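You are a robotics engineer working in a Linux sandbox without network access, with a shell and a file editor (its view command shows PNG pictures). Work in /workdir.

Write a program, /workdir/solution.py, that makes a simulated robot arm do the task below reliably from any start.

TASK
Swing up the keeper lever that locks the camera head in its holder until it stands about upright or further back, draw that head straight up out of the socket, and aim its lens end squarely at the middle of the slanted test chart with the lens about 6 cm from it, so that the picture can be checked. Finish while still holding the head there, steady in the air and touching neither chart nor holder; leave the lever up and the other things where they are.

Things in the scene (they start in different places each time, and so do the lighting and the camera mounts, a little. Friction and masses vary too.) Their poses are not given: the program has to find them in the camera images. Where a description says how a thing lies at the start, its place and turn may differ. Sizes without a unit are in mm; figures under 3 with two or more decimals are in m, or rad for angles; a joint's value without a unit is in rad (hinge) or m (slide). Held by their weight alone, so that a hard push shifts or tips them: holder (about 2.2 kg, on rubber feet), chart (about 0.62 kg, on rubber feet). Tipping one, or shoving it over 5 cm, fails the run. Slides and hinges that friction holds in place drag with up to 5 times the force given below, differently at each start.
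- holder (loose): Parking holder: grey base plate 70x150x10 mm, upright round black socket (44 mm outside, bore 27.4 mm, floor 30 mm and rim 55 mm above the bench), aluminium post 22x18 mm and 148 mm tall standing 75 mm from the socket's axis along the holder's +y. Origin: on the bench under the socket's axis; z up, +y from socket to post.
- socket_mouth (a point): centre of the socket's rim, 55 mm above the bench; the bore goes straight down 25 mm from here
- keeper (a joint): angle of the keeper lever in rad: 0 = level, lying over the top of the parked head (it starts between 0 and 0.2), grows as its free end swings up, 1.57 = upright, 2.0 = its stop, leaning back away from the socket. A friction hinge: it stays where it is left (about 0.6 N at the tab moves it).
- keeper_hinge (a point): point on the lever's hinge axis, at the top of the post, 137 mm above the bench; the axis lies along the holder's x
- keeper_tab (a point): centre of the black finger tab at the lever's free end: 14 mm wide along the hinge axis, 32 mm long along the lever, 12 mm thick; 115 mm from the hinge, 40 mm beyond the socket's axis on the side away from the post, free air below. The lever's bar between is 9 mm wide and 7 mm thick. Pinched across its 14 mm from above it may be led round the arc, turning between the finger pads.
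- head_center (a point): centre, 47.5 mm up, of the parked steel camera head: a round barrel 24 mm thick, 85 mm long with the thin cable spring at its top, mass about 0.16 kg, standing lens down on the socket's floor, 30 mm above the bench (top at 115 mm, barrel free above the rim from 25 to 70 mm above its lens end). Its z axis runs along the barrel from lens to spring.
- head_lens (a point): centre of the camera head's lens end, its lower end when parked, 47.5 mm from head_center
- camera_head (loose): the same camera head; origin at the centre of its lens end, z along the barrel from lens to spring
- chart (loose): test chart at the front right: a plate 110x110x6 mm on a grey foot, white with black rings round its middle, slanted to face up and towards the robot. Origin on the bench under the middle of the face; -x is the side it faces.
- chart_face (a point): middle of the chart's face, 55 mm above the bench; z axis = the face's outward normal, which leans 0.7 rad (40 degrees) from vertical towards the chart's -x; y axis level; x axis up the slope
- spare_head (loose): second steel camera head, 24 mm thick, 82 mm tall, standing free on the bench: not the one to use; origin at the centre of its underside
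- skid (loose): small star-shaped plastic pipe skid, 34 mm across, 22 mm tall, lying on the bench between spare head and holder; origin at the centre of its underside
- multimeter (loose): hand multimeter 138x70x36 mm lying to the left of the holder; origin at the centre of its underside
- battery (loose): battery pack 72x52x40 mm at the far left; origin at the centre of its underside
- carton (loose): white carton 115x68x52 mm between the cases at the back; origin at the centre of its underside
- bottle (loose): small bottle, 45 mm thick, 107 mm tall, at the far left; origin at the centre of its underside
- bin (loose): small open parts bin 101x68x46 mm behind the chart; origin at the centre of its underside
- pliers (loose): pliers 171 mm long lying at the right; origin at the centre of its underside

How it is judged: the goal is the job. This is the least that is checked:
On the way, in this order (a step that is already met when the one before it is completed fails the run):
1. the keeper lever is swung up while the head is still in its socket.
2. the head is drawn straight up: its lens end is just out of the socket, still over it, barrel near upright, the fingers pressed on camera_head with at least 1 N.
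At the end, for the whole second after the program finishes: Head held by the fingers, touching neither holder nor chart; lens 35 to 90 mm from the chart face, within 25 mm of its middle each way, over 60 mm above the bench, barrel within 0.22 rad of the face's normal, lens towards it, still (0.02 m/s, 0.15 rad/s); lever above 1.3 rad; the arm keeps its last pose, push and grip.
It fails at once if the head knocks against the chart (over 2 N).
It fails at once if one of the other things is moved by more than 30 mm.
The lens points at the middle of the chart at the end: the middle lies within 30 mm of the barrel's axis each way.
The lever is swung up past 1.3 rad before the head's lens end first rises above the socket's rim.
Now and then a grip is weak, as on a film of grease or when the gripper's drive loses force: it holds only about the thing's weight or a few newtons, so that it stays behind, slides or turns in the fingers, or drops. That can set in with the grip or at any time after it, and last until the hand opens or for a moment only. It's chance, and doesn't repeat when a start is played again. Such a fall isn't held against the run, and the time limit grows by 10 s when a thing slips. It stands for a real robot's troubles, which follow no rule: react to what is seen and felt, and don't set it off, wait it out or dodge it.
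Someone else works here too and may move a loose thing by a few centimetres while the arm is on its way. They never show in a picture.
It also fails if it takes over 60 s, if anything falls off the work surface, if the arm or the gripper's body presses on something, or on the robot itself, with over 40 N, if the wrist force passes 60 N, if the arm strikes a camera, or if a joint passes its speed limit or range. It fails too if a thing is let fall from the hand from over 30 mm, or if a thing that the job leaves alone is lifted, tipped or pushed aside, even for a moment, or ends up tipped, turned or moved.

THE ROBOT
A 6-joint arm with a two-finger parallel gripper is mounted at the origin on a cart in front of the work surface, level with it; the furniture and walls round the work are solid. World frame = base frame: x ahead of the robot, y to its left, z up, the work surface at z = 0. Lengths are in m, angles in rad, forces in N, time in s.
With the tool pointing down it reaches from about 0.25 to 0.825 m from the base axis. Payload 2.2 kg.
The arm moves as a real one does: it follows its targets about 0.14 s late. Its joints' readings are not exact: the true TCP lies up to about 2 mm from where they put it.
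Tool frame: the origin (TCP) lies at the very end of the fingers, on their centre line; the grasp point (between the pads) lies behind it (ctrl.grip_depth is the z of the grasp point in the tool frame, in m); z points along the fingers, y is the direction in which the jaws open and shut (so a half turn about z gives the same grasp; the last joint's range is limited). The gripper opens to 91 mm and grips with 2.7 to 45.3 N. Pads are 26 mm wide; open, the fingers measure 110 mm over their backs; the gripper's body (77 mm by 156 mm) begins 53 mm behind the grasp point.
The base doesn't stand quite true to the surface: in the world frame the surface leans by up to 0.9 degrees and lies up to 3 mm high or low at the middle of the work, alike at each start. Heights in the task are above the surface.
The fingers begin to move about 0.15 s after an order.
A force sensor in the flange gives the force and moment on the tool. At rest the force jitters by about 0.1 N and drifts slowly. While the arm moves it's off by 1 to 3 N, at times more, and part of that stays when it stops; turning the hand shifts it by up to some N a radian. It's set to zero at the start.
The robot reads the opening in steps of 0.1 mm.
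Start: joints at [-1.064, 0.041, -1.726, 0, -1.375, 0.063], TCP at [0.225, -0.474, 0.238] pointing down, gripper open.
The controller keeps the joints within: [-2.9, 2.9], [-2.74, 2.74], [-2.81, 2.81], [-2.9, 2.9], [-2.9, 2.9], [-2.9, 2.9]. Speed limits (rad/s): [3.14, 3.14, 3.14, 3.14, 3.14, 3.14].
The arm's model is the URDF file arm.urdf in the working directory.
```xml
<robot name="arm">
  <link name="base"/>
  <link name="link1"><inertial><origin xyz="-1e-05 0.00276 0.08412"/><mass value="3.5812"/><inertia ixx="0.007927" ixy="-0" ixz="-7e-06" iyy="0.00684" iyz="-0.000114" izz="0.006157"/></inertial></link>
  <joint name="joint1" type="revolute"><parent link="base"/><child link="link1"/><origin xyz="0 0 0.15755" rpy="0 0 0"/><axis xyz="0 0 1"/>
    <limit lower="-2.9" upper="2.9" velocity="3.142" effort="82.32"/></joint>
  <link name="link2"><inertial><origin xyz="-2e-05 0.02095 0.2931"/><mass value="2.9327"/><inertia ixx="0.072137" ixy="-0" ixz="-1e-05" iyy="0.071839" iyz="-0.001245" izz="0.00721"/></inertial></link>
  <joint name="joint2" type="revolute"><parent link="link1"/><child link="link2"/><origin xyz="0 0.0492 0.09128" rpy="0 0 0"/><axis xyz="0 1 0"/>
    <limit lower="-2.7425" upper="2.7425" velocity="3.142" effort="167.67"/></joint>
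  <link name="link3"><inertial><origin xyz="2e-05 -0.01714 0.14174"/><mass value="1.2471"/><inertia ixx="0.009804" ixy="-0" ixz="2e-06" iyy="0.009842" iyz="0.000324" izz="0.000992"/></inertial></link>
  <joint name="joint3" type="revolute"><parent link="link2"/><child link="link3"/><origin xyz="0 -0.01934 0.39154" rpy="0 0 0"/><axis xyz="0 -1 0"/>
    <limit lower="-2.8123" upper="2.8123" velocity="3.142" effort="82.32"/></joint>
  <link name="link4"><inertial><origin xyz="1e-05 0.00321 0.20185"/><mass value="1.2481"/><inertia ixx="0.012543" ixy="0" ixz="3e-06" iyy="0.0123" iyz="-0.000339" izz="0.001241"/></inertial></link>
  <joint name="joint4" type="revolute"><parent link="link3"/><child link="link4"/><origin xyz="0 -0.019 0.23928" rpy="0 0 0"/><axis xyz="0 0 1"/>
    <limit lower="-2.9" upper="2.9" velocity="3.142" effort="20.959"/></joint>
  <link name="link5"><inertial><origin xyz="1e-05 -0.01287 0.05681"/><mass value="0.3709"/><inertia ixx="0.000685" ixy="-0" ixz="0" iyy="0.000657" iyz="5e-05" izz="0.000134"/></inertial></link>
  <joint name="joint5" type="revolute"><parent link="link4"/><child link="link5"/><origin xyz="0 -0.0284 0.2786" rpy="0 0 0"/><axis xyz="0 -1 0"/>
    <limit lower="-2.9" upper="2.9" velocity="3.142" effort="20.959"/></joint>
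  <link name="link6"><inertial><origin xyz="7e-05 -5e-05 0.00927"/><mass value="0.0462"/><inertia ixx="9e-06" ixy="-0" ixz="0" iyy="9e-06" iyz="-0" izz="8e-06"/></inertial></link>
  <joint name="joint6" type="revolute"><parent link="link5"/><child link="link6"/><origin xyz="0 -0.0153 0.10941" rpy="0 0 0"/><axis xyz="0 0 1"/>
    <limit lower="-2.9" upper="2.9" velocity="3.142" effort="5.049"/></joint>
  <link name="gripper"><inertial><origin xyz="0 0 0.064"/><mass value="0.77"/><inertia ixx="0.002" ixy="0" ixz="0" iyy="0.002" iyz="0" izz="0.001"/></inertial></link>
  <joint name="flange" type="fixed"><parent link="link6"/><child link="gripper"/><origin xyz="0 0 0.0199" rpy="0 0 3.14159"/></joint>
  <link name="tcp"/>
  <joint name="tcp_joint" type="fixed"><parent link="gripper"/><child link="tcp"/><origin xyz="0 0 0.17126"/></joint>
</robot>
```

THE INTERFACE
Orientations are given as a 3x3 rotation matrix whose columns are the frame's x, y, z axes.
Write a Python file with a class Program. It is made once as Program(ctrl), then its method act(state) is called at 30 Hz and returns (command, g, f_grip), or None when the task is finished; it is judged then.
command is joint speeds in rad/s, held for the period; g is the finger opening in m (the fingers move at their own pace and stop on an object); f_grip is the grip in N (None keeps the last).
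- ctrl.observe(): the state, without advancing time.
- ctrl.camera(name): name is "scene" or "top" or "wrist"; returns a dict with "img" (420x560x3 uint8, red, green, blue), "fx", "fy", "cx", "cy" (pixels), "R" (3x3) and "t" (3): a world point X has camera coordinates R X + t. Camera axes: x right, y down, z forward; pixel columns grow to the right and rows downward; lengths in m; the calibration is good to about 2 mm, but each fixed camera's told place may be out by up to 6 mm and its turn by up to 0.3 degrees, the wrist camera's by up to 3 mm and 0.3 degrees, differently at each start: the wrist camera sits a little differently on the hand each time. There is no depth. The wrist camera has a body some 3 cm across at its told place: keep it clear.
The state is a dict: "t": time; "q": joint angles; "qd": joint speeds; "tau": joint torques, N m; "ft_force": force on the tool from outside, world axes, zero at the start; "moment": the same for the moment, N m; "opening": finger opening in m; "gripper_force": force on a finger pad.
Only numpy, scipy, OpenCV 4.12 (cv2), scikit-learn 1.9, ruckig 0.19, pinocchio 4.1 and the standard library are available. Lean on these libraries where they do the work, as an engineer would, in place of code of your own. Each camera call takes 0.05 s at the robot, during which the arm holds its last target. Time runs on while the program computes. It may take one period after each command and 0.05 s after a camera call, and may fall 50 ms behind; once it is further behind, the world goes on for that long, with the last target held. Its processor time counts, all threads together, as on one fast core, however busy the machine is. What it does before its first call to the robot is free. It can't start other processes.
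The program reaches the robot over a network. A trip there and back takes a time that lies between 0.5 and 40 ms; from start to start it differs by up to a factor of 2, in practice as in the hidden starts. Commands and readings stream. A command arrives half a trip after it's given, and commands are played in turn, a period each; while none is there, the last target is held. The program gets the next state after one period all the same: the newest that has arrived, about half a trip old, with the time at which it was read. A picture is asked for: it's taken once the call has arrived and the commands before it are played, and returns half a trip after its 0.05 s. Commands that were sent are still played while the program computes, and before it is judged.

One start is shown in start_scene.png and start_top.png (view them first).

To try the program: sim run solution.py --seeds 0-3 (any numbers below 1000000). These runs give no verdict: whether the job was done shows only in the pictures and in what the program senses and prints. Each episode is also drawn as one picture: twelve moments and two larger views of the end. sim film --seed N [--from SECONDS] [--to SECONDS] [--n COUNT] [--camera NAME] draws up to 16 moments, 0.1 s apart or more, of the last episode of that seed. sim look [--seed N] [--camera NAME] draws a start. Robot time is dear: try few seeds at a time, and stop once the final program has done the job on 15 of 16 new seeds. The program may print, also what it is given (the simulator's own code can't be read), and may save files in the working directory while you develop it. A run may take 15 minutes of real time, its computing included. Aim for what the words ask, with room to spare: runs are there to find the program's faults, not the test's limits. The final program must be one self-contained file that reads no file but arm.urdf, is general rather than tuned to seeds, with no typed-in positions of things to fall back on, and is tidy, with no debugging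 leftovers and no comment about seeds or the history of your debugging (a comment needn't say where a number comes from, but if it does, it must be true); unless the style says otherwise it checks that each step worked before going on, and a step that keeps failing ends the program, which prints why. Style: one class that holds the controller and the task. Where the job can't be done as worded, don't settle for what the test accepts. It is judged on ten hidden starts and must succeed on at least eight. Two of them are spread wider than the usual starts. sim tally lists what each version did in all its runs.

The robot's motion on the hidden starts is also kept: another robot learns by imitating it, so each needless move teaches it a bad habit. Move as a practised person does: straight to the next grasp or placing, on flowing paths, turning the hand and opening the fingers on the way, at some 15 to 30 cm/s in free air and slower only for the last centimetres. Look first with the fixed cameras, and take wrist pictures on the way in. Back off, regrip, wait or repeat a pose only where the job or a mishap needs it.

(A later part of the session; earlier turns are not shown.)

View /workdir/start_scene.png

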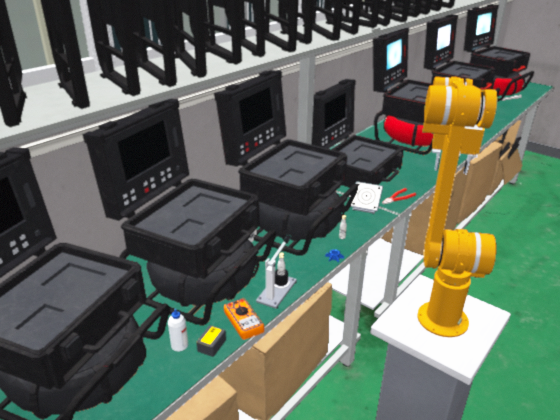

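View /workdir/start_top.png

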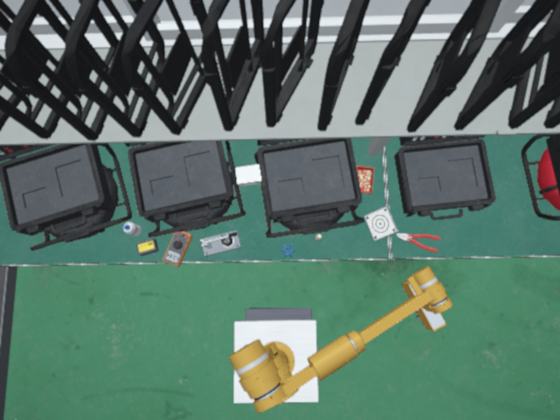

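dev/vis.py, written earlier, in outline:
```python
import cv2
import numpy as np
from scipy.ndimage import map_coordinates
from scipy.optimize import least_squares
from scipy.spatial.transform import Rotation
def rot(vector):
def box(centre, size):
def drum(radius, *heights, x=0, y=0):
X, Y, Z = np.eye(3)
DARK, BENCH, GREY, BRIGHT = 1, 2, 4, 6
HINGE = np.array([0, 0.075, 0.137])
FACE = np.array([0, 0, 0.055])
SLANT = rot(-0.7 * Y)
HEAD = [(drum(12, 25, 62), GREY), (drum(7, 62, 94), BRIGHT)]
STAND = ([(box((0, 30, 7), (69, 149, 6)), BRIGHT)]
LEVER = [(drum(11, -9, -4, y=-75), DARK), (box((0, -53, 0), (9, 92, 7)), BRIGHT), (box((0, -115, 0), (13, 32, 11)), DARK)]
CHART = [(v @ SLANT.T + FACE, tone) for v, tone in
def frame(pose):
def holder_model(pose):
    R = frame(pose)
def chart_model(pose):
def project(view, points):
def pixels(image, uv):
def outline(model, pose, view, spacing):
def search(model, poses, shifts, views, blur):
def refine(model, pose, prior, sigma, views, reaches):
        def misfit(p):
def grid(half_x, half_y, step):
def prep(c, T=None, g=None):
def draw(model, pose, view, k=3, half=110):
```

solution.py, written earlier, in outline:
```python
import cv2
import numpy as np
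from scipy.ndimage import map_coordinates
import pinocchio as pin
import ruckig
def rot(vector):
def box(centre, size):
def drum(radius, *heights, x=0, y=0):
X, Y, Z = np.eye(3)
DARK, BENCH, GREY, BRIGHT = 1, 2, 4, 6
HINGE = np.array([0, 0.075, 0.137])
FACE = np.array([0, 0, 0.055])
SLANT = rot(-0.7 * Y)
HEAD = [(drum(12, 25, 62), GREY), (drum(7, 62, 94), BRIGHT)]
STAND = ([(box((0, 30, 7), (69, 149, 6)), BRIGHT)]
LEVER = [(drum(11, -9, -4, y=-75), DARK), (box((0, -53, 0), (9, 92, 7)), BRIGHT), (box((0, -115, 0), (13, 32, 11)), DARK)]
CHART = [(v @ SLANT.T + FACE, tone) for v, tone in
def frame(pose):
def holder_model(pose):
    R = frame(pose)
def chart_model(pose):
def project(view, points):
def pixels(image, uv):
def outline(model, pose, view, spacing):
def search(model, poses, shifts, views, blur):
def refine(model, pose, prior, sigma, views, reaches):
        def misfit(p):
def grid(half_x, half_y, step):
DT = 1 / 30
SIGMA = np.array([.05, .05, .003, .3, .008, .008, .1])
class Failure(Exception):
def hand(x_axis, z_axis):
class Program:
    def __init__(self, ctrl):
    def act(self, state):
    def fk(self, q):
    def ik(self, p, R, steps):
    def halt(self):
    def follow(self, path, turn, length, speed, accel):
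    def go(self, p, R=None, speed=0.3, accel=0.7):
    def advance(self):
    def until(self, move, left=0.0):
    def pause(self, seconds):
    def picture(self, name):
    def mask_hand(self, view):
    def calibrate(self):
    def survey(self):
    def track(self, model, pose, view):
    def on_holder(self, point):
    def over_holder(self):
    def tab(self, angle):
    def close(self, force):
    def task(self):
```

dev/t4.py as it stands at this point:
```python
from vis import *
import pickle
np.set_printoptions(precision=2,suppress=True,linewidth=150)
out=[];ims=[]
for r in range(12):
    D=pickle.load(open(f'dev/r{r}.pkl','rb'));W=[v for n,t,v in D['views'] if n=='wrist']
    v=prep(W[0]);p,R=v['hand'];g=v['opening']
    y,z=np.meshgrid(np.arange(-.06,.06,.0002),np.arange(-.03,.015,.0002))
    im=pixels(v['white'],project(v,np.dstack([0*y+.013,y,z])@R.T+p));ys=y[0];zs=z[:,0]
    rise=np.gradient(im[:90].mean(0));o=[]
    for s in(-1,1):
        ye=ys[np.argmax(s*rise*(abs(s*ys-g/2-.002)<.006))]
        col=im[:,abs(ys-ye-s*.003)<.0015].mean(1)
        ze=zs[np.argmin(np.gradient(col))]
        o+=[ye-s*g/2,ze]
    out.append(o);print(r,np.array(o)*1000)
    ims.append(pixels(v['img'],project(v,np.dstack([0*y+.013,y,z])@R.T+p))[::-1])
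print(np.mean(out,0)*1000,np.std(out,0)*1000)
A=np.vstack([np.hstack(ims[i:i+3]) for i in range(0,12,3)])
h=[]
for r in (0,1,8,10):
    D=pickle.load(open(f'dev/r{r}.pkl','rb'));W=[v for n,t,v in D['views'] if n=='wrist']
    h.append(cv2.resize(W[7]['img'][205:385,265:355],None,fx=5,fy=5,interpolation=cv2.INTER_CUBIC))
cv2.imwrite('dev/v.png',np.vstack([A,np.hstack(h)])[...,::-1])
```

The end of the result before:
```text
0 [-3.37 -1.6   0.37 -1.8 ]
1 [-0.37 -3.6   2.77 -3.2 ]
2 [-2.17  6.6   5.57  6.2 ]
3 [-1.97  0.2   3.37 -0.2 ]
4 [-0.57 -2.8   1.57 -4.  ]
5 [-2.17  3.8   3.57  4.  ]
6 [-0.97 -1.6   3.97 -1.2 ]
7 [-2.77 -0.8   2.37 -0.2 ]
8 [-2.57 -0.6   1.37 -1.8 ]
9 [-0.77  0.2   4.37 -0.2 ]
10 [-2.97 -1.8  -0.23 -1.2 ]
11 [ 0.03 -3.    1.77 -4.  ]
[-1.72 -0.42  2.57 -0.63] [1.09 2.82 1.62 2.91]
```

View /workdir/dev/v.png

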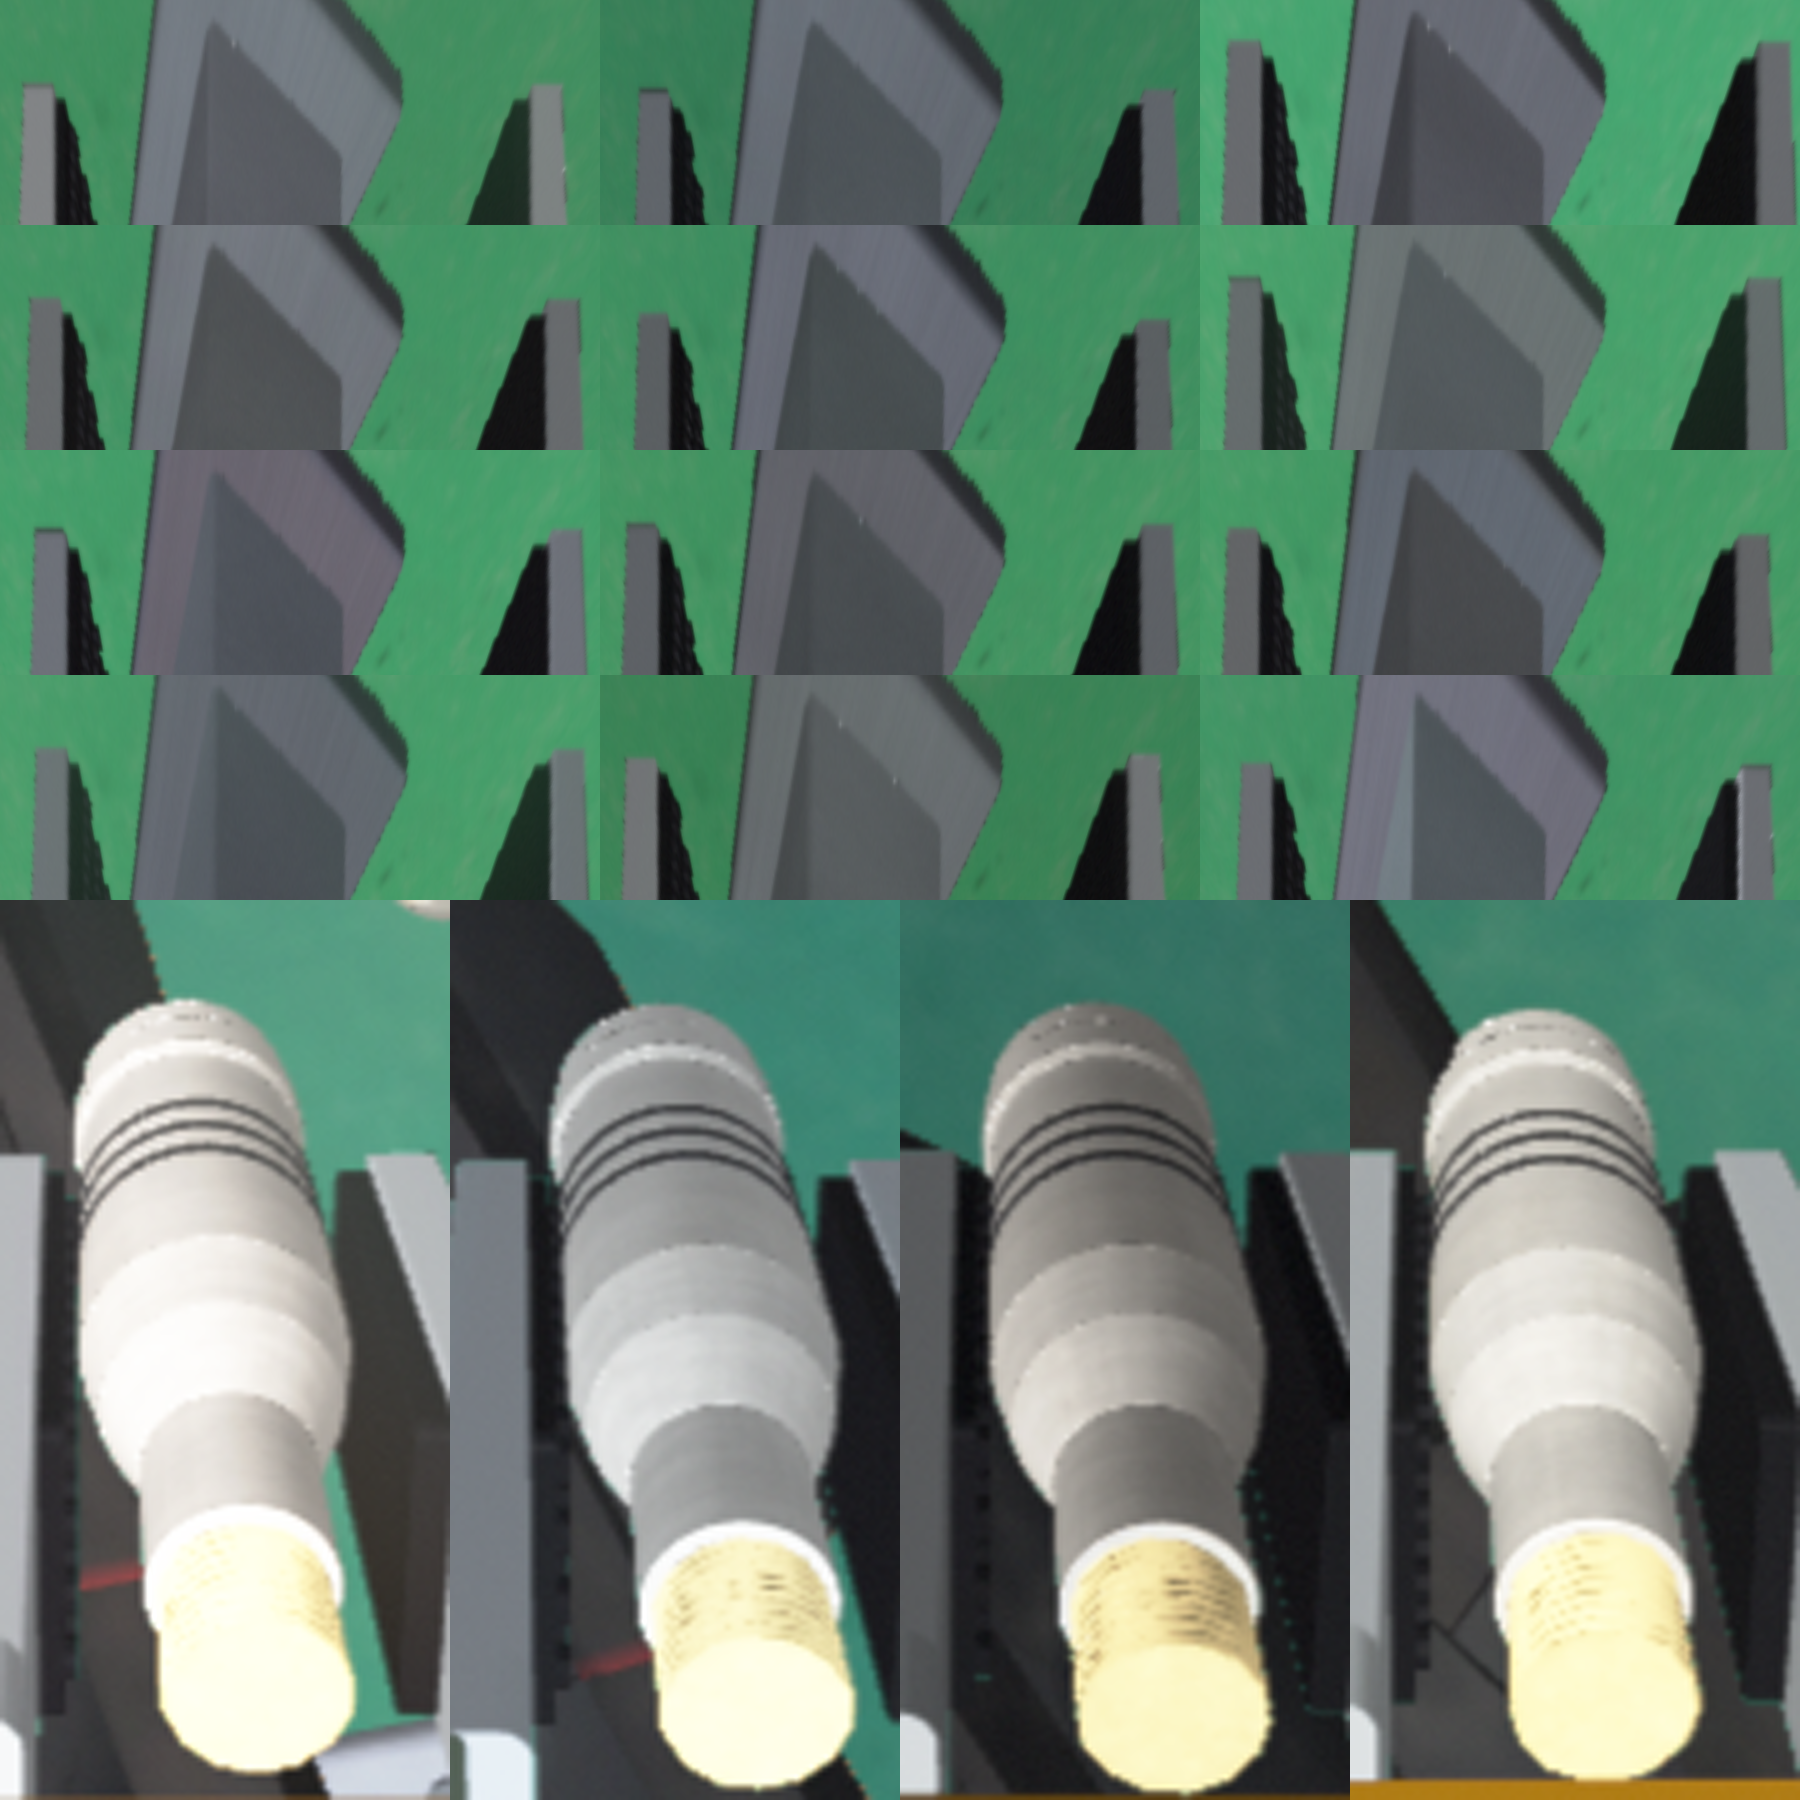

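```bash
cd /workdir; cat > solution.py <<'E'
"""Swing up the keeper lever, draw the camera head out of its socket and aim it at the test chart.

Things are found by fitting the outlines of simple solid models to the pictures. The hand's motion
is a sum of overlapping jerk-limited moves, so that corners and corrections blend into one path.
"""
import cv2
import numpy as np
import pinocchio as pin
import ruckig
from scipy.ndimage import map_coordinates

X, Y, Z = np.eye(3)
DT = 1 / 30
ATTEMPTS = 5

HINGE = np.array([0, 0.075, 0.137])  # in the holder's frame
FACE = np.array([0, 0, 0.055])       # in the chart's frame
SOCKET_FLOOR, SOCKET_DEPTH = 0.030, 0.025
LEVER_LENGTH, LEVER_UP = 0.115, 1.72
TAB_WIDTH, BARREL_WIDTH = 0.014, 0.024
GRIP_DEPTH = 0.015                   # how far the finger ends reach past the point that they grip
LENS = 0.055                         # from the gripped point of the head to its lens
LENS_DISTANCE = 0.06
JAWS_OPEN = 0.044
TOUCH_GRIP, TAB_GRIP, HEAD_GRIP, FULL_GRIP = 3.0, 12.0, 35.0, 45.0
BUMP_FORCE = 16.0


def rot(vector):
    return pin.exp3(np.asarray(vector, float))


def frame(pose):
    """Rotation of a pose: x, y, z, yaw, lean about x, lean about y and, for the holder, the lever's angle."""
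    return rot([pose[4], pose[5], 0]) @ rot(pose[3] * Z)


def hand_frame(x_axis, z_axis):
    return np.c_[x_axis, np.cross(z_axis, x_axis), z_axis]


def grid(*half_sizes, step):
    axes = [step * np.arange(-round(half / step), round(half / step) + 1) for half in half_sizes]
    return np.stack(np.meshgrid(*axes), -1).reshape(-1, 3)


def box(centre, size):
    """Corners of a box given in mm."""
    return np.add(centre, (np.indices((2, 2, 2)).reshape(3, -1).T - 0.5) * size) / 1000


def drum(*rings, x=0, y=0):
    """Vertices of an upright round body whose rings are (radius, height) in mm."""
    angles = np.linspace(0, 2 * np.pi, 16, endpoint=False)
    return np.array([(x + r * np.cos(a), y + r * np.sin(a), z) for r, z in rings for a in angles]) / 1000


# Models are lists of convex parts with their tones, in the order in which they hide one another.
DARK, BENCH, GREY, BRIGHT = 1, 2, 4, 6
SLANT = rot(-0.7 * Y)
HEAD = [(drum((11.5, 0), (12, 56)), GREY + 1), (drum((12, 56), (10.5, 65), (7.3, 72)), BRIGHT),
        (drum((7.3, 72), (7.3, 86)), GREY), (drum((7, 86), (6, 96)), BRIGHT)]
STAND = ([(box((0, 30, 7), (69, 149, 6)), BRIGHT)]
         + [(drum((4.5, 11), x=x, y=y), GREY) for x in (-26, 26) for y in (-33, 93)]
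         + [(box((0, 75, 78), (22, 18, 136)), GREY), (drum((22, 12), (22, 55)), DARK),
            (drum((12, 55), (12, 86), (7.3, 102)), GREY), (drum((7, 116), (6, 126)), GREY + 1)])
LEVER = [(drum((11, -9), (11, -4), y=-75), DARK), (box((0, -53, 0), (9, 92, 7)), BRIGHT),
         (box((0, -115, 0), (13, 32, 11)), DARK)]
CHART = ([(box((0, 0, 0), (107, 107, 0)), BRIGHT), (drum((5, 0)), DARK)]
         + [(box((x, y, 0), (10, 10, 0)), DARK) for x in (-44, 44) for y in (-44, 44)])


def placed(parts, R, origin):
    return [(vertices @ R.T + origin, tone) for vertices, tone in parts]


def holder_model(pose):
    return placed(STAND + placed(LEVER, rot(-pose[6] * X), HINGE), frame(pose), pose[:3])


def chart_model(pose):
    return placed(CHART, frame(pose) @ SLANT, pose[:3] + frame(pose) @ FACE)


def head_model(pose):
    """The head's pose is that of its gripped point."""
    return placed(HEAD, frame(pose), pose[:3] - LENS * frame(pose)[:, 2])


# How far each number of a pose may lie from what is expected.
SPREAD = {holder_model: np.array([0.05, 0.05, 0.003, 0.3, 0.008, 0.008, 0.07]),
          chart_model: np.array([0.05, 0.05, 0.003, 0.3, 0.008, 0.008]),
          head_model: np.array([0.003, 0.001, 0.015, 0.001, 0.005, 0.3])}


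def project(view, points):
    p = points @ view["R"].T + view["t"]
    return p[..., :2] / np.maximum(p[..., 2:], 0.02) * (view["fx"], view["fy"]) + (view["cx"], view["cy"])


def pixels(image, uv):
    """Values of a float image at a 2-D array of points; NaN outside it."""
    return cv2.remap(image, uv.astype(np.float32), None, cv2.INTER_LINEAR, borderValue=np.nan)


def corners(parts):
    return np.vstack([vertices for vertices, _ in parts])


def outline(parts, view, spacing):
    """Samples the model's visible edges between light and dark.

    Returns a function from the model's corners to the samples, and image normals towards the light side.
    """
    uv = project(view, corners(parts))
    owner = np.zeros(view["white"].shape, np.uint8)
    edges, first = [], 0
    for number, (vertices, _) in enumerate(parts, 1):
        hull = first + cv2.convexHull(uv[first:first + len(vertices)].astype(np.float32), returnPoints=False)[:, 0]
        cv2.fillConvexPoly(owner, np.round(uv[hull] * 16).astype(np.int32), number, shift=4)
        edges.append(np.c_[hull, np.roll(hull, -1), np.full(len(hull), number)])
        first += len(vertices)
    edges = np.vstack(edges)
    lengths = np.linalg.norm(uv[edges[:, 1]] - uv[edges[:, 0]], axis=1).clip(1e-6)
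    ends = np.cumsum(lengths)
    stations = np.arange(spacing / 2, ends[-1], spacing)
    edge = np.searchsorted(ends, stations)
    a, b, part = edges[edge].T
    share = ((ends[edge] - stations) / lengths[edge])[:, None]
    at = share * uv[a] + (1 - share) * uv[b]
    outward = (uv[b] - uv[a])[:, ::-1] * (1, -1) / lengths[edge, None]
    inner, outer = (map_coordinates(owner, (at + d * outward)[:, ::-1].T, order=0) for d in (-1.0, 1.7))
    tones = np.array([BENCH] + [tone for _, tone in parts])
    contrast = tones[outer] - tones[inner]
    keep = (inner == part) & (outer < inner) & (abs(contrast) >= 2) & np.isfinite(pixels(view["white"], at[None])[0])
    a, b, share = a[keep], b[keep], share[keep]
    return (lambda points: share * points[a] + (1 - share) * points[b]), outward[keep] * np.sign(contrast[keep, None])


def search(model, poses, shifts, views, blur):
    """Tries each pose at all the shifts and returns the one whose edges lie best on those of the pictures."""
    images = [cv2.GaussianBlur(view["white"], (0, 0), blur) for view in views]
    scores = np.zeros((len(poses), len(shifts)))
    for pose, score in zip(poses, scores):
        parts = model(pose)
        for view, image in zip(views, images):
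            samples, normals = outline(parts, view, 3 * blur)
            if len(normals):
                uv = project(view, samples(corners(parts)) + shifts[:, None])
                rise = pixels(image, uv + blur * normals) - pixels(image, uv - blur * normals)
                score += np.tanh(np.nan_to_num(rise) / 60).sum(1) / (len(normals) + 10)
    best, shift = np.unravel_index(scores.argmax(), scores.shape)
    return np.r_[poses[best][:3] + shifts[shift], poses[best][3:]]


def match_edges(parts, view, reach):
    """Looks for each of the model's edges within reach pixels of where it should be."""
    samples, normals = outline(parts, view, 3)
    if not len(normals):
        return None
    offsets = np.arange(-reach - 1, reach + 1.1, 0.5)
    uv = project(view, samples(corners(parts)))
    profiles = pixels(view["white"], uv[:, None] + offsets[:, None] * normals[:, None])
    rise = np.nan_to_num(profiles[:, 3:] - profiles[:, :-3])
    offsets = (offsets[3:] + offsets[:-3]) / 2
    peak = np.argmax(rise * np.exp(-0.5 * (offsets / reach) ** 2), axis=1)
    weights = rise.clip(0) ** 2 * (abs(offsets - offsets[peak, None]) < 1.3) + 1e-9
    found = uv + normals * (weights @ offsets / weights.sum(1))[:, None]
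    clear = rise[np.arange(len(peak)), peak] > 12
    return lambda points: np.where(clear, ((project(view, samples(points)) - found) * normals).sum(1), 100.0)


def refine(model, pose, prior, spread, views, reaches):
    """Robust least-squares fit. Returns the pose, the share of its edges that were seen, and their number."""
    misfit = np.zeros(0)
    for reach in reaches:
        matches = [match for view in views if (match := match_edges(model(pose), view, reach))]
        if not matches:
            return pose, 0.0, 0
        trials = [corners(model(pose + nudge)) for nudge in [0, *np.diag(spread * 1e-3)]]
        start, *nudged = (np.concatenate([match(points) for match in matches]) for points in trials)
        slope = (np.array(nudged) - start) * 1e3
        misfit = start
        for _ in range(5):
            weighted = slope * 0.25 / (1 + (misfit / (0.35 * reach)) ** 2)
            step = -np.linalg.solve(weighted @ slope.T + np.eye(len(pose)), weighted @ start + (pose - prior) / spread)
            misfit = start + step @ slope
        pose = pose + step * spread
    seen = abs(misfit) < 1.2
    return pose, seen.mean(), seen.sum()


def varied(pose, index, changes):
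    return [pose + change * np.eye(len(pose))[index] for change in changes]
E
cat > dev/tv2.py <<'E'
import sys;sys.path.insert(0,'.')
from solution import *
import pickle,time
from vis import prep
np.set_printoptions(precision=3,suppress=True,linewidth=170)
def draw(model,pose,view,k=4,half=(50,95)):
    parts=model(pose);s,n=outline(parts,view,3);uv=project(view,s(corners(parts)))
    c=((uv.min(0)+uv.max(0))/2).astype(int) if len(uv) else np.array([280,210])
    M=np.array([[k,0,k*(half[0]-c[0])],[0,k,k*(half[1]-c[1])]],float)
    im=cv2.warpAffine(view["img"],M,(2*half[0]*k,2*half[1]*k),flags=cv2.INTER_CUBIC)
    for p in uv@M[:,:2].T+M[:,2]: cv2.circle(im,tuple(np.round(p).astype(int)),1,(255,0,0),-1)
    return im
def mount(view):
    p,R=view['hand'];half=view['opening']/2+0.0021
    y,z=np.arange(-.06,.06,.0002),np.arange(-.03,.015,.0002)
    uv=project(view,(0.013*X+y[None,:,None]*Y+z[:,None,None]*Z)@R.T+p)
    rgb=view['img'].astype(np.float32);white,green=pixels(view['white'],uv),pixels(rgb[...,1]-rgb[...,0],uv)
    tips=[]
    for side in(-1,1):
        e=y[np.argmax(side*np.gradient(white[z<-.012].mean(0))*(abs(side*y-half)<.006))]
        tips.append((.013,e,z[np.argmax(np.gradient(green[:,abs(y-e-side*.003)<.0015].mean(1)))]))
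    told=R.T@(-view['R'].T@view['t']-p)
    return .013*X-.0005*Z-(np.mean(tips,0)-told)*2*half/(tips[1][1]-tips[0][1])-told
if __name__=='__main__':
  ims=[]
  for r in range(12):
    D=pickle.load(open(f'dev/r{r}.pkl','rb'));W=[prep(v) for n,t,v in D['views'] if n=='wrist'];F=[prep(v) for n,t,v in D['views'] if n!='wrist']
    m=mount(W[0]);print('== run',r,'mount',m*1000)
    for v in W[1:]:
        p,R=v['hand'];told=R.T@(-v['R'].T@v['t']-p); told[1]=-.013
        v['t']=-v['R']@(p+R@(told+m))
    t=time.process_time()
    mid=np.array([.52,0,0]);sh=grid(.14,.62,0,step=.007)
    light=pixels(cv2.blur(F[0]['white'],(11,11)),project(F[0],mid+sh)[None])[0];sh=sh[light>np.median(light)+20]
    h=search(holder_model,varied(np.r_[mid,0,0,0,.1],3,np.arange(-1,1,.14)),sh,F,1.)
    c=search(chart_model,varied(np.r_[mid,0,0,0],3,np.arange(-2.1,.2,.14)),sh,F,1.)
    h=refine(holder_model,h,h,SPREAD[holder_model],F,(3,2,2));c0=c;c=refine(chart_model,c,c,SPREAD[chart_model],F,(3,3,2,2))
    print('fixed',h,D['holder'][[0,1,3]],'\n     ',c0[3].round(2),c,round(time.process_time()-t,2))
    for k in (1,2,3):
        v=W[k];T=np.eye(4);T[:3,3],T[:3,:3]=v['hand'];v=prep(v,T,v['opening']);pr=h[0].copy();pr[6]=1.72 if k==3 else pr[6]
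        t=time.process_time();g=search(holder_model,varied(pr,3,(-.15,0,.15)),grid(.06,.06,0,step=.005),[v],2.5)
        print(' holder',k,*refine(holder_model,g,pr,SPREAD[holder_model],[v],(8,5,3,2)),round(time.process_time()-t,3))
    g=search(holder_model,varied(h[0],3,(-.15,0,.15)),grid(.06,.06,0,step=.004),F[1:],1.)
    print(' scene   ',*refine(holder_model,g,h[0],SPREAD[holder_model],F[1:],(3,2,2)))
    for k in (7,8,9):
        v=W[k];T=np.eye(4);T[:3,3],T[:3,:3]=v['hand'];v=prep(v,T,v['opening'])
        g=search(chart_model,varied(c[0],3,(-.15,0,.15)),grid(.06,.06,0,step=.005),[v],2.5)
        print(' chart',k,*refine(chart_model,g,c[0],SPREAD[chart_model],[v],(8,5,3,2)))
    for k in (4,5,7,9):
        v=dict(W[k]);p,R=v['hand'];H=R@rot(np.pi*X);v['t']=v['R']@(p-GRIP_DEPTH*R[:,2])+v['t'];v['R']=v['R']@H;v['white']=v['white'].copy();v['white'][366:]=np.nan
        t=time.process_time();pr=np.zeros(6)
        g=search(head_model,varied(pr,5,np.arange(-.6,.61,.1)),grid(.004,0,.018,step=.002)-.013*Z,[v],2.)
        f=refine(head_model,g,pr,SPREAD[head_model],[v],(5,3,2));print(' head',k,f[0][[0,1,2]]*1000,f[0][5].round(3),f[1:],round(time.process_time()-t,3))
        if r in(1,5,8,11) and k in(5,7,9): ims.append(draw(head_model,f[0],v,3))
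  cv2.imwrite('dev/v.png',np.vstack([np.hstack(ims[:6]),np.hstack(ims[6:])])[...,::-1])
E
python3 dev/tv2.py | sed 's/np.float64//g;s/np.int64//g' | sed -E 's/(0\.[0-9]{2})[0-9]{6,}/\1/g'
```

View /workdir/dev/v.png

```text
== run 0 mount [0.352 1.444 0.472]
fixed (array([0.509, 0.04 , 0.004, 0.079, 0.001, 0.002, 0.134]), (0.81), (131)) [0.511 0.034 0.077] 
      -1.12 (array([ 0.459, -0.344,  0.002, -1.159,  0.   ,  0.   ]), (0.93), (73)) 0.46
 holder 1 [ 0.511  0.033  0.003  0.077 -0.003  0.008  0.185] 0.50 121 0.021
 holder 2 [ 0.505  0.101  0.004 -0.034  0.001  0.     0.125] 0.13 27 0.026
 holder 3 [ 0.481  0.038  0.003 -0.1    0.001  0.     1.72 ] 0.08 27 0.03
 scene    [0.512 0.038 0.004 0.085 0.    0.002 0.15 ] 0.87 83
 chart 7 [ 0.46  -0.356  0.002 -1.153  0.     0.   ] 0.9125 73
 chart 8 [ 0.467 -0.359 -0.011 -1.154 -0.002  0.001] 1.0 229
 chart 9 [ 0.467 -0.355 -0.008 -1.154 -0.001  0.002] 0.79 189
 head 4 [0.733 1.769 8.459] -0.574 ((0.17), (25)) 0.013
 head 5 [-0.392  0.076  2.918] 0.394 ((0.16), (20)) 0.012
 head 7 [-1.524 -0.436 -5.548] -0.009 ((0.83), (115)) 0.013
 head 9 [ 3.54  -0.462 -6.003] -0.295 ((0.45), (71)) 0.012
== run 1 mount [ 0.813 -1.36   0.936]
fixed (array([ 0.45 ,  0.063, -0.004, -0.263, -0.   ,  0.001,  0.09 ]), (0.71), (125)) [ 0.45   0.074 -0.302] 
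      -1.26 (array([ 0.502, -0.356, -0.002, -1.081,  0.   ,  0.   ]), (0.60), (46)) 0.54
 holder 1 [ 0.452  0.076 -0.003 -0.291 -0.001  0.002  0.106] 0.90 217 0.031
 holder 2 [ 0.451  0.075 -0.001 -0.294 -0.004  0.002  0.101] 0.86 282 0.038
 holder 3 [ 0.45   0.073  0.    -0.302  0.003  0.001  1.72 ] 0.91 296 0.036
 scene    [ 0.446  0.065 -0.004 -0.289  0.     0.002  0.118] 0.89 94
 chart 7 [ 0.513 -0.35   0.001 -1.011  0.001 -0.   ] 0.49 84
 chart 8 [ 0.509 -0.348  0.009 -1.011  0.001  0.   ] 0.64 154
 chart 9 [ 0.513 -0.347  0.007 -1.016  0.001  0.004] 0.51 125
 head 4 [-0.735 -0.616 -3.736] -0.022 ((0.73), (101)) 0.013
 head 5 [-0.416 -0.64  -1.92 ] 0.001 ((0.76), (106)) 0.013
 head 7 [-1.361 -0.752 -4.802] -0.015 ((0.87), (121)) 0.013
 head 9 [ 4.53  -0.617 -4.29 ] -0.304 ((0.39), (61)) 0.013
== run 2 mount [-2.576 -1.174 -1.288]
fixed (array([ 0.511,  0.055,  0.004, -0.138,  0.001,  0.001,  0.085]), (0.82), (133)) [ 0.507  0.053 -0.135] 
      -1.4 (array([ 0.541, -0.421,  0.001, -1.212,  0.   ,  0.   ]), (0.61), (46)) 0.5
 holder 1 [ 0.507  0.056  0.003 -0.138  0.003  0.009  0.055] 0.63 141 0.021
 holder 2 [ 0.507  0.056  0.003 -0.133 -0.     0.005  0.005] 0.56 179 0.029
 holder 3 [ 0.507  0.056  0.002 -0.134  0.002  0.005  1.72 ] 0.58 187 0.03
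 scene    [ 0.514  0.053  0.004 -0.133  0.     0.001  0.059] 0.92 92
 chart 7 [ 0.542 -0.431 -0.009 -1.202 -0.001 -0.001] 0.85 139
 chart 8 [ 0.543 -0.429 -0.011 -1.203 -0.001 -0.002] 0.95 210
 chart 9 [ 0.544 -0.425 -0.009 -1.204 -0.001 -0.002] 0.85 200
 head 4 [-3.687 -0.26  -1.069] -0.009 ((0.38), (53)) 0.013
 head 5 [-4.076 -0.507 -1.526] 0.002 ((0.67), (92)) 0.014
 head 7 [-6.276 -0.678 -4.776] -0.011 ((0.66), (92)) 0.014
 head 9 [ 3.428 -0.125 -4.083] -0.296 ((0.44), (71)) 0.013
== run 3 mount [-0.848 -0.539  1.273]
fixed (array([ 0.497,  0.036,  0.003, -0.203, -0.001,  0.003,  0.153]), (0.68), (116)) [ 0.49   0.04  -0.184] 
      -1.12 (array([ 0.467, -0.402,  0.003, -1.259,  0.   , -0.   ]), (0.74), (52)) 0.44
 holder 1 [ 0.491  0.042  0.002 -0.185 -0.002  0.009  0.173] 0.68 161 0.025
 holder 2 [ 0.49   0.042  0.001 -0.185 -0.004  0.004  0.142] 0.69 225 0.029
 holder 3 [ 0.49   0.041  0.002 -0.185  0.001  0.003  1.72 ] 0.68 220 0.031
 scene    [ 0.499  0.034  0.003 -0.183 -0.001  0.003  0.161] 0.93 93
 chart 7 [ 0.452 -0.377  0.002 -1.309 -0.    -0.001] 0.71 122
 chart 8 [ 0.453 -0.374 -0.    -1.305  0.002  0.001] 0.64 154
 chart 9 [ 0.453 -0.375  0.002 -1.323  0.002  0.005] 0.52 131
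 head 4 [-2.921 -0.317 -2.43 ] 0.041 ((0.47), (64)) 0.014
 head 5 [-2.553 -0.367 -3.057] 0.026 ((0.57), (79)) 0.014
 head 7 [-1.66  -0.097 -6.991] -0.017 ((0.88), (124)) 0.014
 head 9 [-3.214 -0.512 -5.419] 0.082 ((0.51), (69)) 0.013
== run 4 mount [ 1.594 -0.799 -0.356]
fixed (array([ 0.503,  0.101, -0.004, -0.138, -0.001,  0.   ,  0.116]), (0.79), (132)) [ 0.495  0.101 -0.19 ] 
      -1.26 (array([ 0.541, -0.445, -0.002, -1.248,  0.   , -0.   ]), (0.63), (46)) 0.46
 holder 1 [ 0.498  0.101 -0.002 -0.182  0.001  0.009  0.189] 0.81 184 0.019
 holder 2 [ 0.497  0.1   -0.001 -0.183 -0.003  0.009  0.179] 0.87 284 0.025
 holder 3 [ 0.495  0.099 -0.001 -0.191  0.002  0.007  1.72 ] 0.92 300 0.026
 scene    [ 0.497  0.105 -0.004 -0.17  -0.001  0.002  0.173] 0.88 94
 chart 7 [ 0.541 -0.45  -0.001 -1.238 -0.    -0.001] 0.78 137
 chart 8 [ 0.542 -0.448 -0.    -1.244 -0.001  0.004] 0.79 178
 chart 9 [ 0.559 -0.456  0.001 -1.249 -0.001  0.006] 0.62 149
 head 4 [ 0.351 -0.732 -2.002] -0.027 ((0.68), (96)) 0.012
 head 5 [ 0.29  -0.805 -1.593] -0.004 ((0.77), (107)) 0.012
 head 7 [-0.186 -0.843 -2.425] -0.019 ((0.89), (126)) 0.013
 head 9 [-0.931 -0.695 -0.617] 0.048 ((0.70), (95)) 0.011
== run 5 mount [-1.142 -0.483 -2.247]
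fixed (array([ 0.452,  0.072,  0.006, -0.182,  0.001,  0.001,  0.159]), (0.89), (152)) [ 0.455  0.071 -0.185] 
      -0.98 (array([ 0.523, -0.421, -0.   , -0.982, -0.   , -0.   ]), (0.72), (55)) 0.51
 holder 1 [ 0.456  0.072  0.004 -0.185  0.001  0.007  0.181] 0.88 175 0.022
 holder 2 [ 0.456  0.072  0.003 -0.184 -0.002  0.005  0.146] 0.80 262 0.027
 holder 3 [ 0.455  0.072  0.002 -0.186  0.003  0.004  1.72 ] 0.81 261 0.03
 scene    [ 0.454  0.07   0.006 -0.178  0.001  0.002  0.167] 0.92 96
 chart 7 [ 0.53  -0.423  0.008 -0.963 -0.    -0.   ] 0.63 112
 chart 8 [ 0.53  -0.423  0.009 -0.964 -0.001  0.   ] 0.71 165
 chart 9 [ 0.529 -0.425  0.008 -0.965  0.001  0.001] 0.70 173
 head 4 [-2.807 -0.427 -1.094] -0.019 ((0.70), (97)) 0.012
 head 5 [ -1.781  -0.143 -14.338] 0.102 ((0.67), (88)) 0.012
 head 7 [  2.86   -1.025 -11.147] 0.451 ((0.18), (15)) 0.012
 head 9 [  2.255  -0.188 -12.008] -0.232 ((0.18125), (29)) 0.011
== run 6 mount [-0.552 -1.389  1.646]
fixed (array([ 0.46 ,  0.106, -0.   , -0.075, -0.   ,  0.002,  0.134]), (0.68), (113)) [ 0.444  0.109 -0.079] 
      -1.54 (array([ 0.473, -0.461,  0.002, -1.412,  0.   , -0.   ]), (0.71), (51)) 0.43
 holder 1 [ 0.445  0.111  0.001 -0.077 -0.001  0.008  0.151] 0.90 225 0.019
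 holder 2 [ 0.445  0.111  0.001 -0.078 -0.001  0.006  0.128] 0.89 304 0.021
 holder 3 [ 0.444  0.11   0.002 -0.079  0.003  0.005  1.72 ] 0.89 291 0.023
 scene    [ 0.46   0.106 -0.    -0.073 -0.     0.002  0.146] 0.95 96
 chart 7 [ 0.474 -0.468 -0.01  -1.395 -0.     0.001] 1.0 178
 chart 8 [ 0.474 -0.465 -0.01  -1.393 -0.002  0.   ] 1.0 222
 chart 9 [ 0.475 -0.461 -0.008 -1.394 -0.001  0.001] 0.84 196
 head 4 [-2.228 -0.507 -5.161] -0.021 ((0.71), (100)) 0.012
 head 5 [-2.308 -0.611 -5.014] -0.003 ((0.80), (110)) 0.012
 head 7 [-3.296 -0.715 -6.607] -0.015 ((0.86), (120)) 0.012
 head 9 [ 2.957 -0.592 -5.586] -0.305 ((0.48), (75)) 0.012
== run 7 mount [-0.7    0.324  0.964]
fixed (array([ 0.509,  0.072, -0.001, -0.141,  0.   ,  0.001,  0.133]), (0.90), (156)) [ 0.509  0.077 -0.165] 
      -1.4 (array([ 0.499, -0.445, -0.   , -1.275,  0.   , -0.   ]), (0.80), (63)) 0.46
 holder 1 [ 0.51   0.079 -0.001 -0.164  0.003  0.006  0.148] 0.72 139 0.019
 holder 2 [ 0.509  0.08  -0.001 -0.167 -0.002  0.008  0.136] 0.66 217 0.033
 holder 3 [ 0.509  0.078  0.001 -0.166  0.004  0.006  1.72 ] 0.84 275 0.028
 scene    [ 0.507  0.072 -0.001 -0.164  0.     0.002  0.151] 0.92 95
 chart 7 [ 0.503 -0.445  0.    -1.281 -0.    -0.001] 0.74 125
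 chart 8 [ 0.499 -0.445  0.001 -1.281 -0.     0.001] 0.75 175
 chart 9 [ 0.499 -0.442 -0.002 -1.272 -0.002 -0.005] 0.61 150
 head 4 [-1.581 -0.32  -3.653] -0.02 ((0.66), (91)) 0.014
 head 5 [-1.533 -0.444 -3.118] 0.002 ((0.75), (104)) 0.013
 head 7 [-2.821 -0.577 -5.212] -0.016 ((0.86), (120)) 0.012
 head 9 [ 3.199 -0.564 -4.764] -0.323 ((0.48), (76)) 0.013
== run 8 mount [0.2   0.566 0.285]
fixed (array([ 0.45 ,  0.207,  0.007, -0.04 ,  0.001,  0.002,  0.156]), (0.85), (154)) [ 0.447  0.214 -0.038] 
      -1.4 (array([ 0.469, -0.43 ,  0.001, -1.335,  0.   , -0.   ]), (0.75), (52)) 0.52
 holder 1 [ 0.448  0.214  0.004 -0.039  0.002  0.012  0.169] 0.82 183 0.025
 holder 2 [ 0.447  0.214  0.003 -0.037 -0.002  0.008  0.107] 0.90 295 0.03
 holder 3 [ 0.447  0.214  0.002 -0.038  0.002  0.008  1.72 ] 0.92 299 0.024
 scene    [ 0.453  0.204  0.007 -0.031  0.001  0.002  0.15 ] 0.87 95
 chart 7 [ 0.473 -0.43  -0.004 -1.358 -0.002  0.005] 0.71 120
 chart 8 [ 0.473 -0.426  0.002 -1.355 -0.001  0.01 ] 0.79 177
 chart 9 [ 0.487 -0.413 -0.006 -1.342 -0.001  0.002] 0.78 167
 head 4 [-2.381 -0.239 -0.161] 0.083 ((0.58), (79)) 0.013
 head 5 [-0.8  -0.53 -1.23] 0.003 ((0.77), (108)) 0.013
 head 7 [-1.777 -0.556 -3.901] -0.018 ((0.87), (121)) 0.013
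 head 9 [ 1.785 -0.28  -2.621] -0.098 ((0.64), (92)) 0.012
== run 9 mount [-0.7   -1.656  0.964]
fixed (array([ 0.457,  0.134, -0.003, -0.249,  0.001,  0.   ,  0.104]), (0.86), (153)) [ 0.451  0.135 -0.274] 
      -0.98 (array([ 0.463, -0.346, -0.001, -1.034,  0.   ,  0.   ]), (0.89), (66)) 0.47
 holder 1 [ 0.452  0.138 -0.001 -0.27   0.002  0.008  0.15 ] 0.86 195 0.023
 holder 2 [ 0.452  0.137 -0.001 -0.272 -0.001  0.007  0.125] 0.89 286 0.027
 holder 3 [ 0.451  0.136 -0.    -0.275  0.003  0.005  1.72 ] 0.92 298 0.027
 scene    [ 0.454  0.135 -0.003 -0.271  0.001  0.001  0.125] 0.94 103
 chart 7 [ 0.462 -0.355 -0.008 -1.037 -0.001  0.001] 0.97 134
 chart 8 [ 0.466 -0.353 -0.01  -1.041 -0.001  0.002] 0.99 229
 chart 9 [ 0.447 -0.359 -0.008 -1.037 -0.002 -0.001] 0.82 199
 head 4 [-3.426 -0.322  0.601] 0.084 ((0.47), (64)) 0.013
 head 5 [-3.206 -0.66  -3.636] -0.004 ((0.80), (111)) 0.013
 head 7 [-3.889 -0.73  -4.722] -0.022 ((0.86), (119)) 0.014
 head 9 [-0.463 -0.37  -3.589] -0.1 ((0.56), (80)) 0.012
== run 10 mount [ 1.123  1.422 -1.324]
fixed (array([0.543, 0.083, 0.002, 0.023, 0.001, 0.   , 0.096]), (0.80), (129)) [0.543 0.083 0.016] 
      -1.26 (array([ 0.495, -0.449,  0.002, -1.236,  0.   ,  0.   ]), (0.96), (72)) 0.37
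 holder 1 [0.544 0.082 0.001 0.017 0.001 0.003 0.096] 0.57 113 0.019
 holder 2 [ 0.558  0.014  0.002  0.109 -0.    -0.     0.096] 0.10 47 0.024
 holder 3 [ 0.543  0.085 -0.001  0.022 -0.     0.002  1.72 ] 0.20 68 0.025
 scene    [0.544 0.081 0.002 0.022 0.001 0.    0.088] 0.78 77
 chart 7 [ 0.5   -0.455  0.002 -1.223 -0.    -0.   ] 0.74 119
 chart 8 [ 0.502 -0.455  0.001 -1.229 -0.     0.003] 0.75 173
 chart 9 [ 0.502 -0.453  0.002 -1.235  0.001  0.006] 0.61 150
 head 4 [-2.194 -0.196 -0.823] 0.062 ((0.54), (72)) 0.013
 head 5 [ 1.284 -0.135 -9.327] 0.427 ((0.35), (31)) 0.012
 head 7 [-2.322 -0.549 -4.453] -0.012 ((0.88), (119)) 0.013
 head 9 [ 4.17  -0.459 -3.289] -0.336 ((0.46), (72)) 0.013
== run 11 mount [ 1.911 -1.269 -1.414]
fixed (array([ 0.531,  0.048,  0.003, -0.258,  0.001,  0.003,  0.172]), (0.74), (120)) [ 0.536  0.053 -0.282] 
      -0.98 (array([ 0.49 , -0.372,  0.002, -1.111,  0.   ,  0.   ]), (0.80), (63)) 0.45
 holder 1 [ 0.536  0.052  0.001 -0.285  0.001  0.005  0.184] 0.65 120 0.02
 holder 2 [ 0.531  0.036  0.003 -0.121 -0.     0.003  0.199] 0.07 28 0.029
 holder 3 [ 0.527  0.003  0.004 -0.383  0.     0.004  1.728] 0.07 32 0.029
 scene    [ 0.532  0.048  0.003 -0.267  0.001  0.004  0.194] 0.79 80
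 chart 7 [ 0.496 -0.374  0.001 -1.098 -0.     0.   ] 0.61 92
 chart 8 [ 0.5   -0.374 -0.004 -1.104 -0.001  0.001] 0.78 180
 chart 9 [ 0.504 -0.371 -0.008 -1.1   -0.001 -0.001] 0.82 190
 head 4 [ 1.615 -0.52  -1.772] -0.506 ((0.11), (16)) 0.013
 head 5 [ 2.996 -1.251 -6.178] 0.027 ((0.19), (28)) 0.013
 head 7 [ 2.177 -0.744 -3.843] -0.017 ((0.83), (118)) 0.015
 head 9 [ 1.068 -0.632 -2.855] 0.04 ((0.62), (87)) 0.014
```

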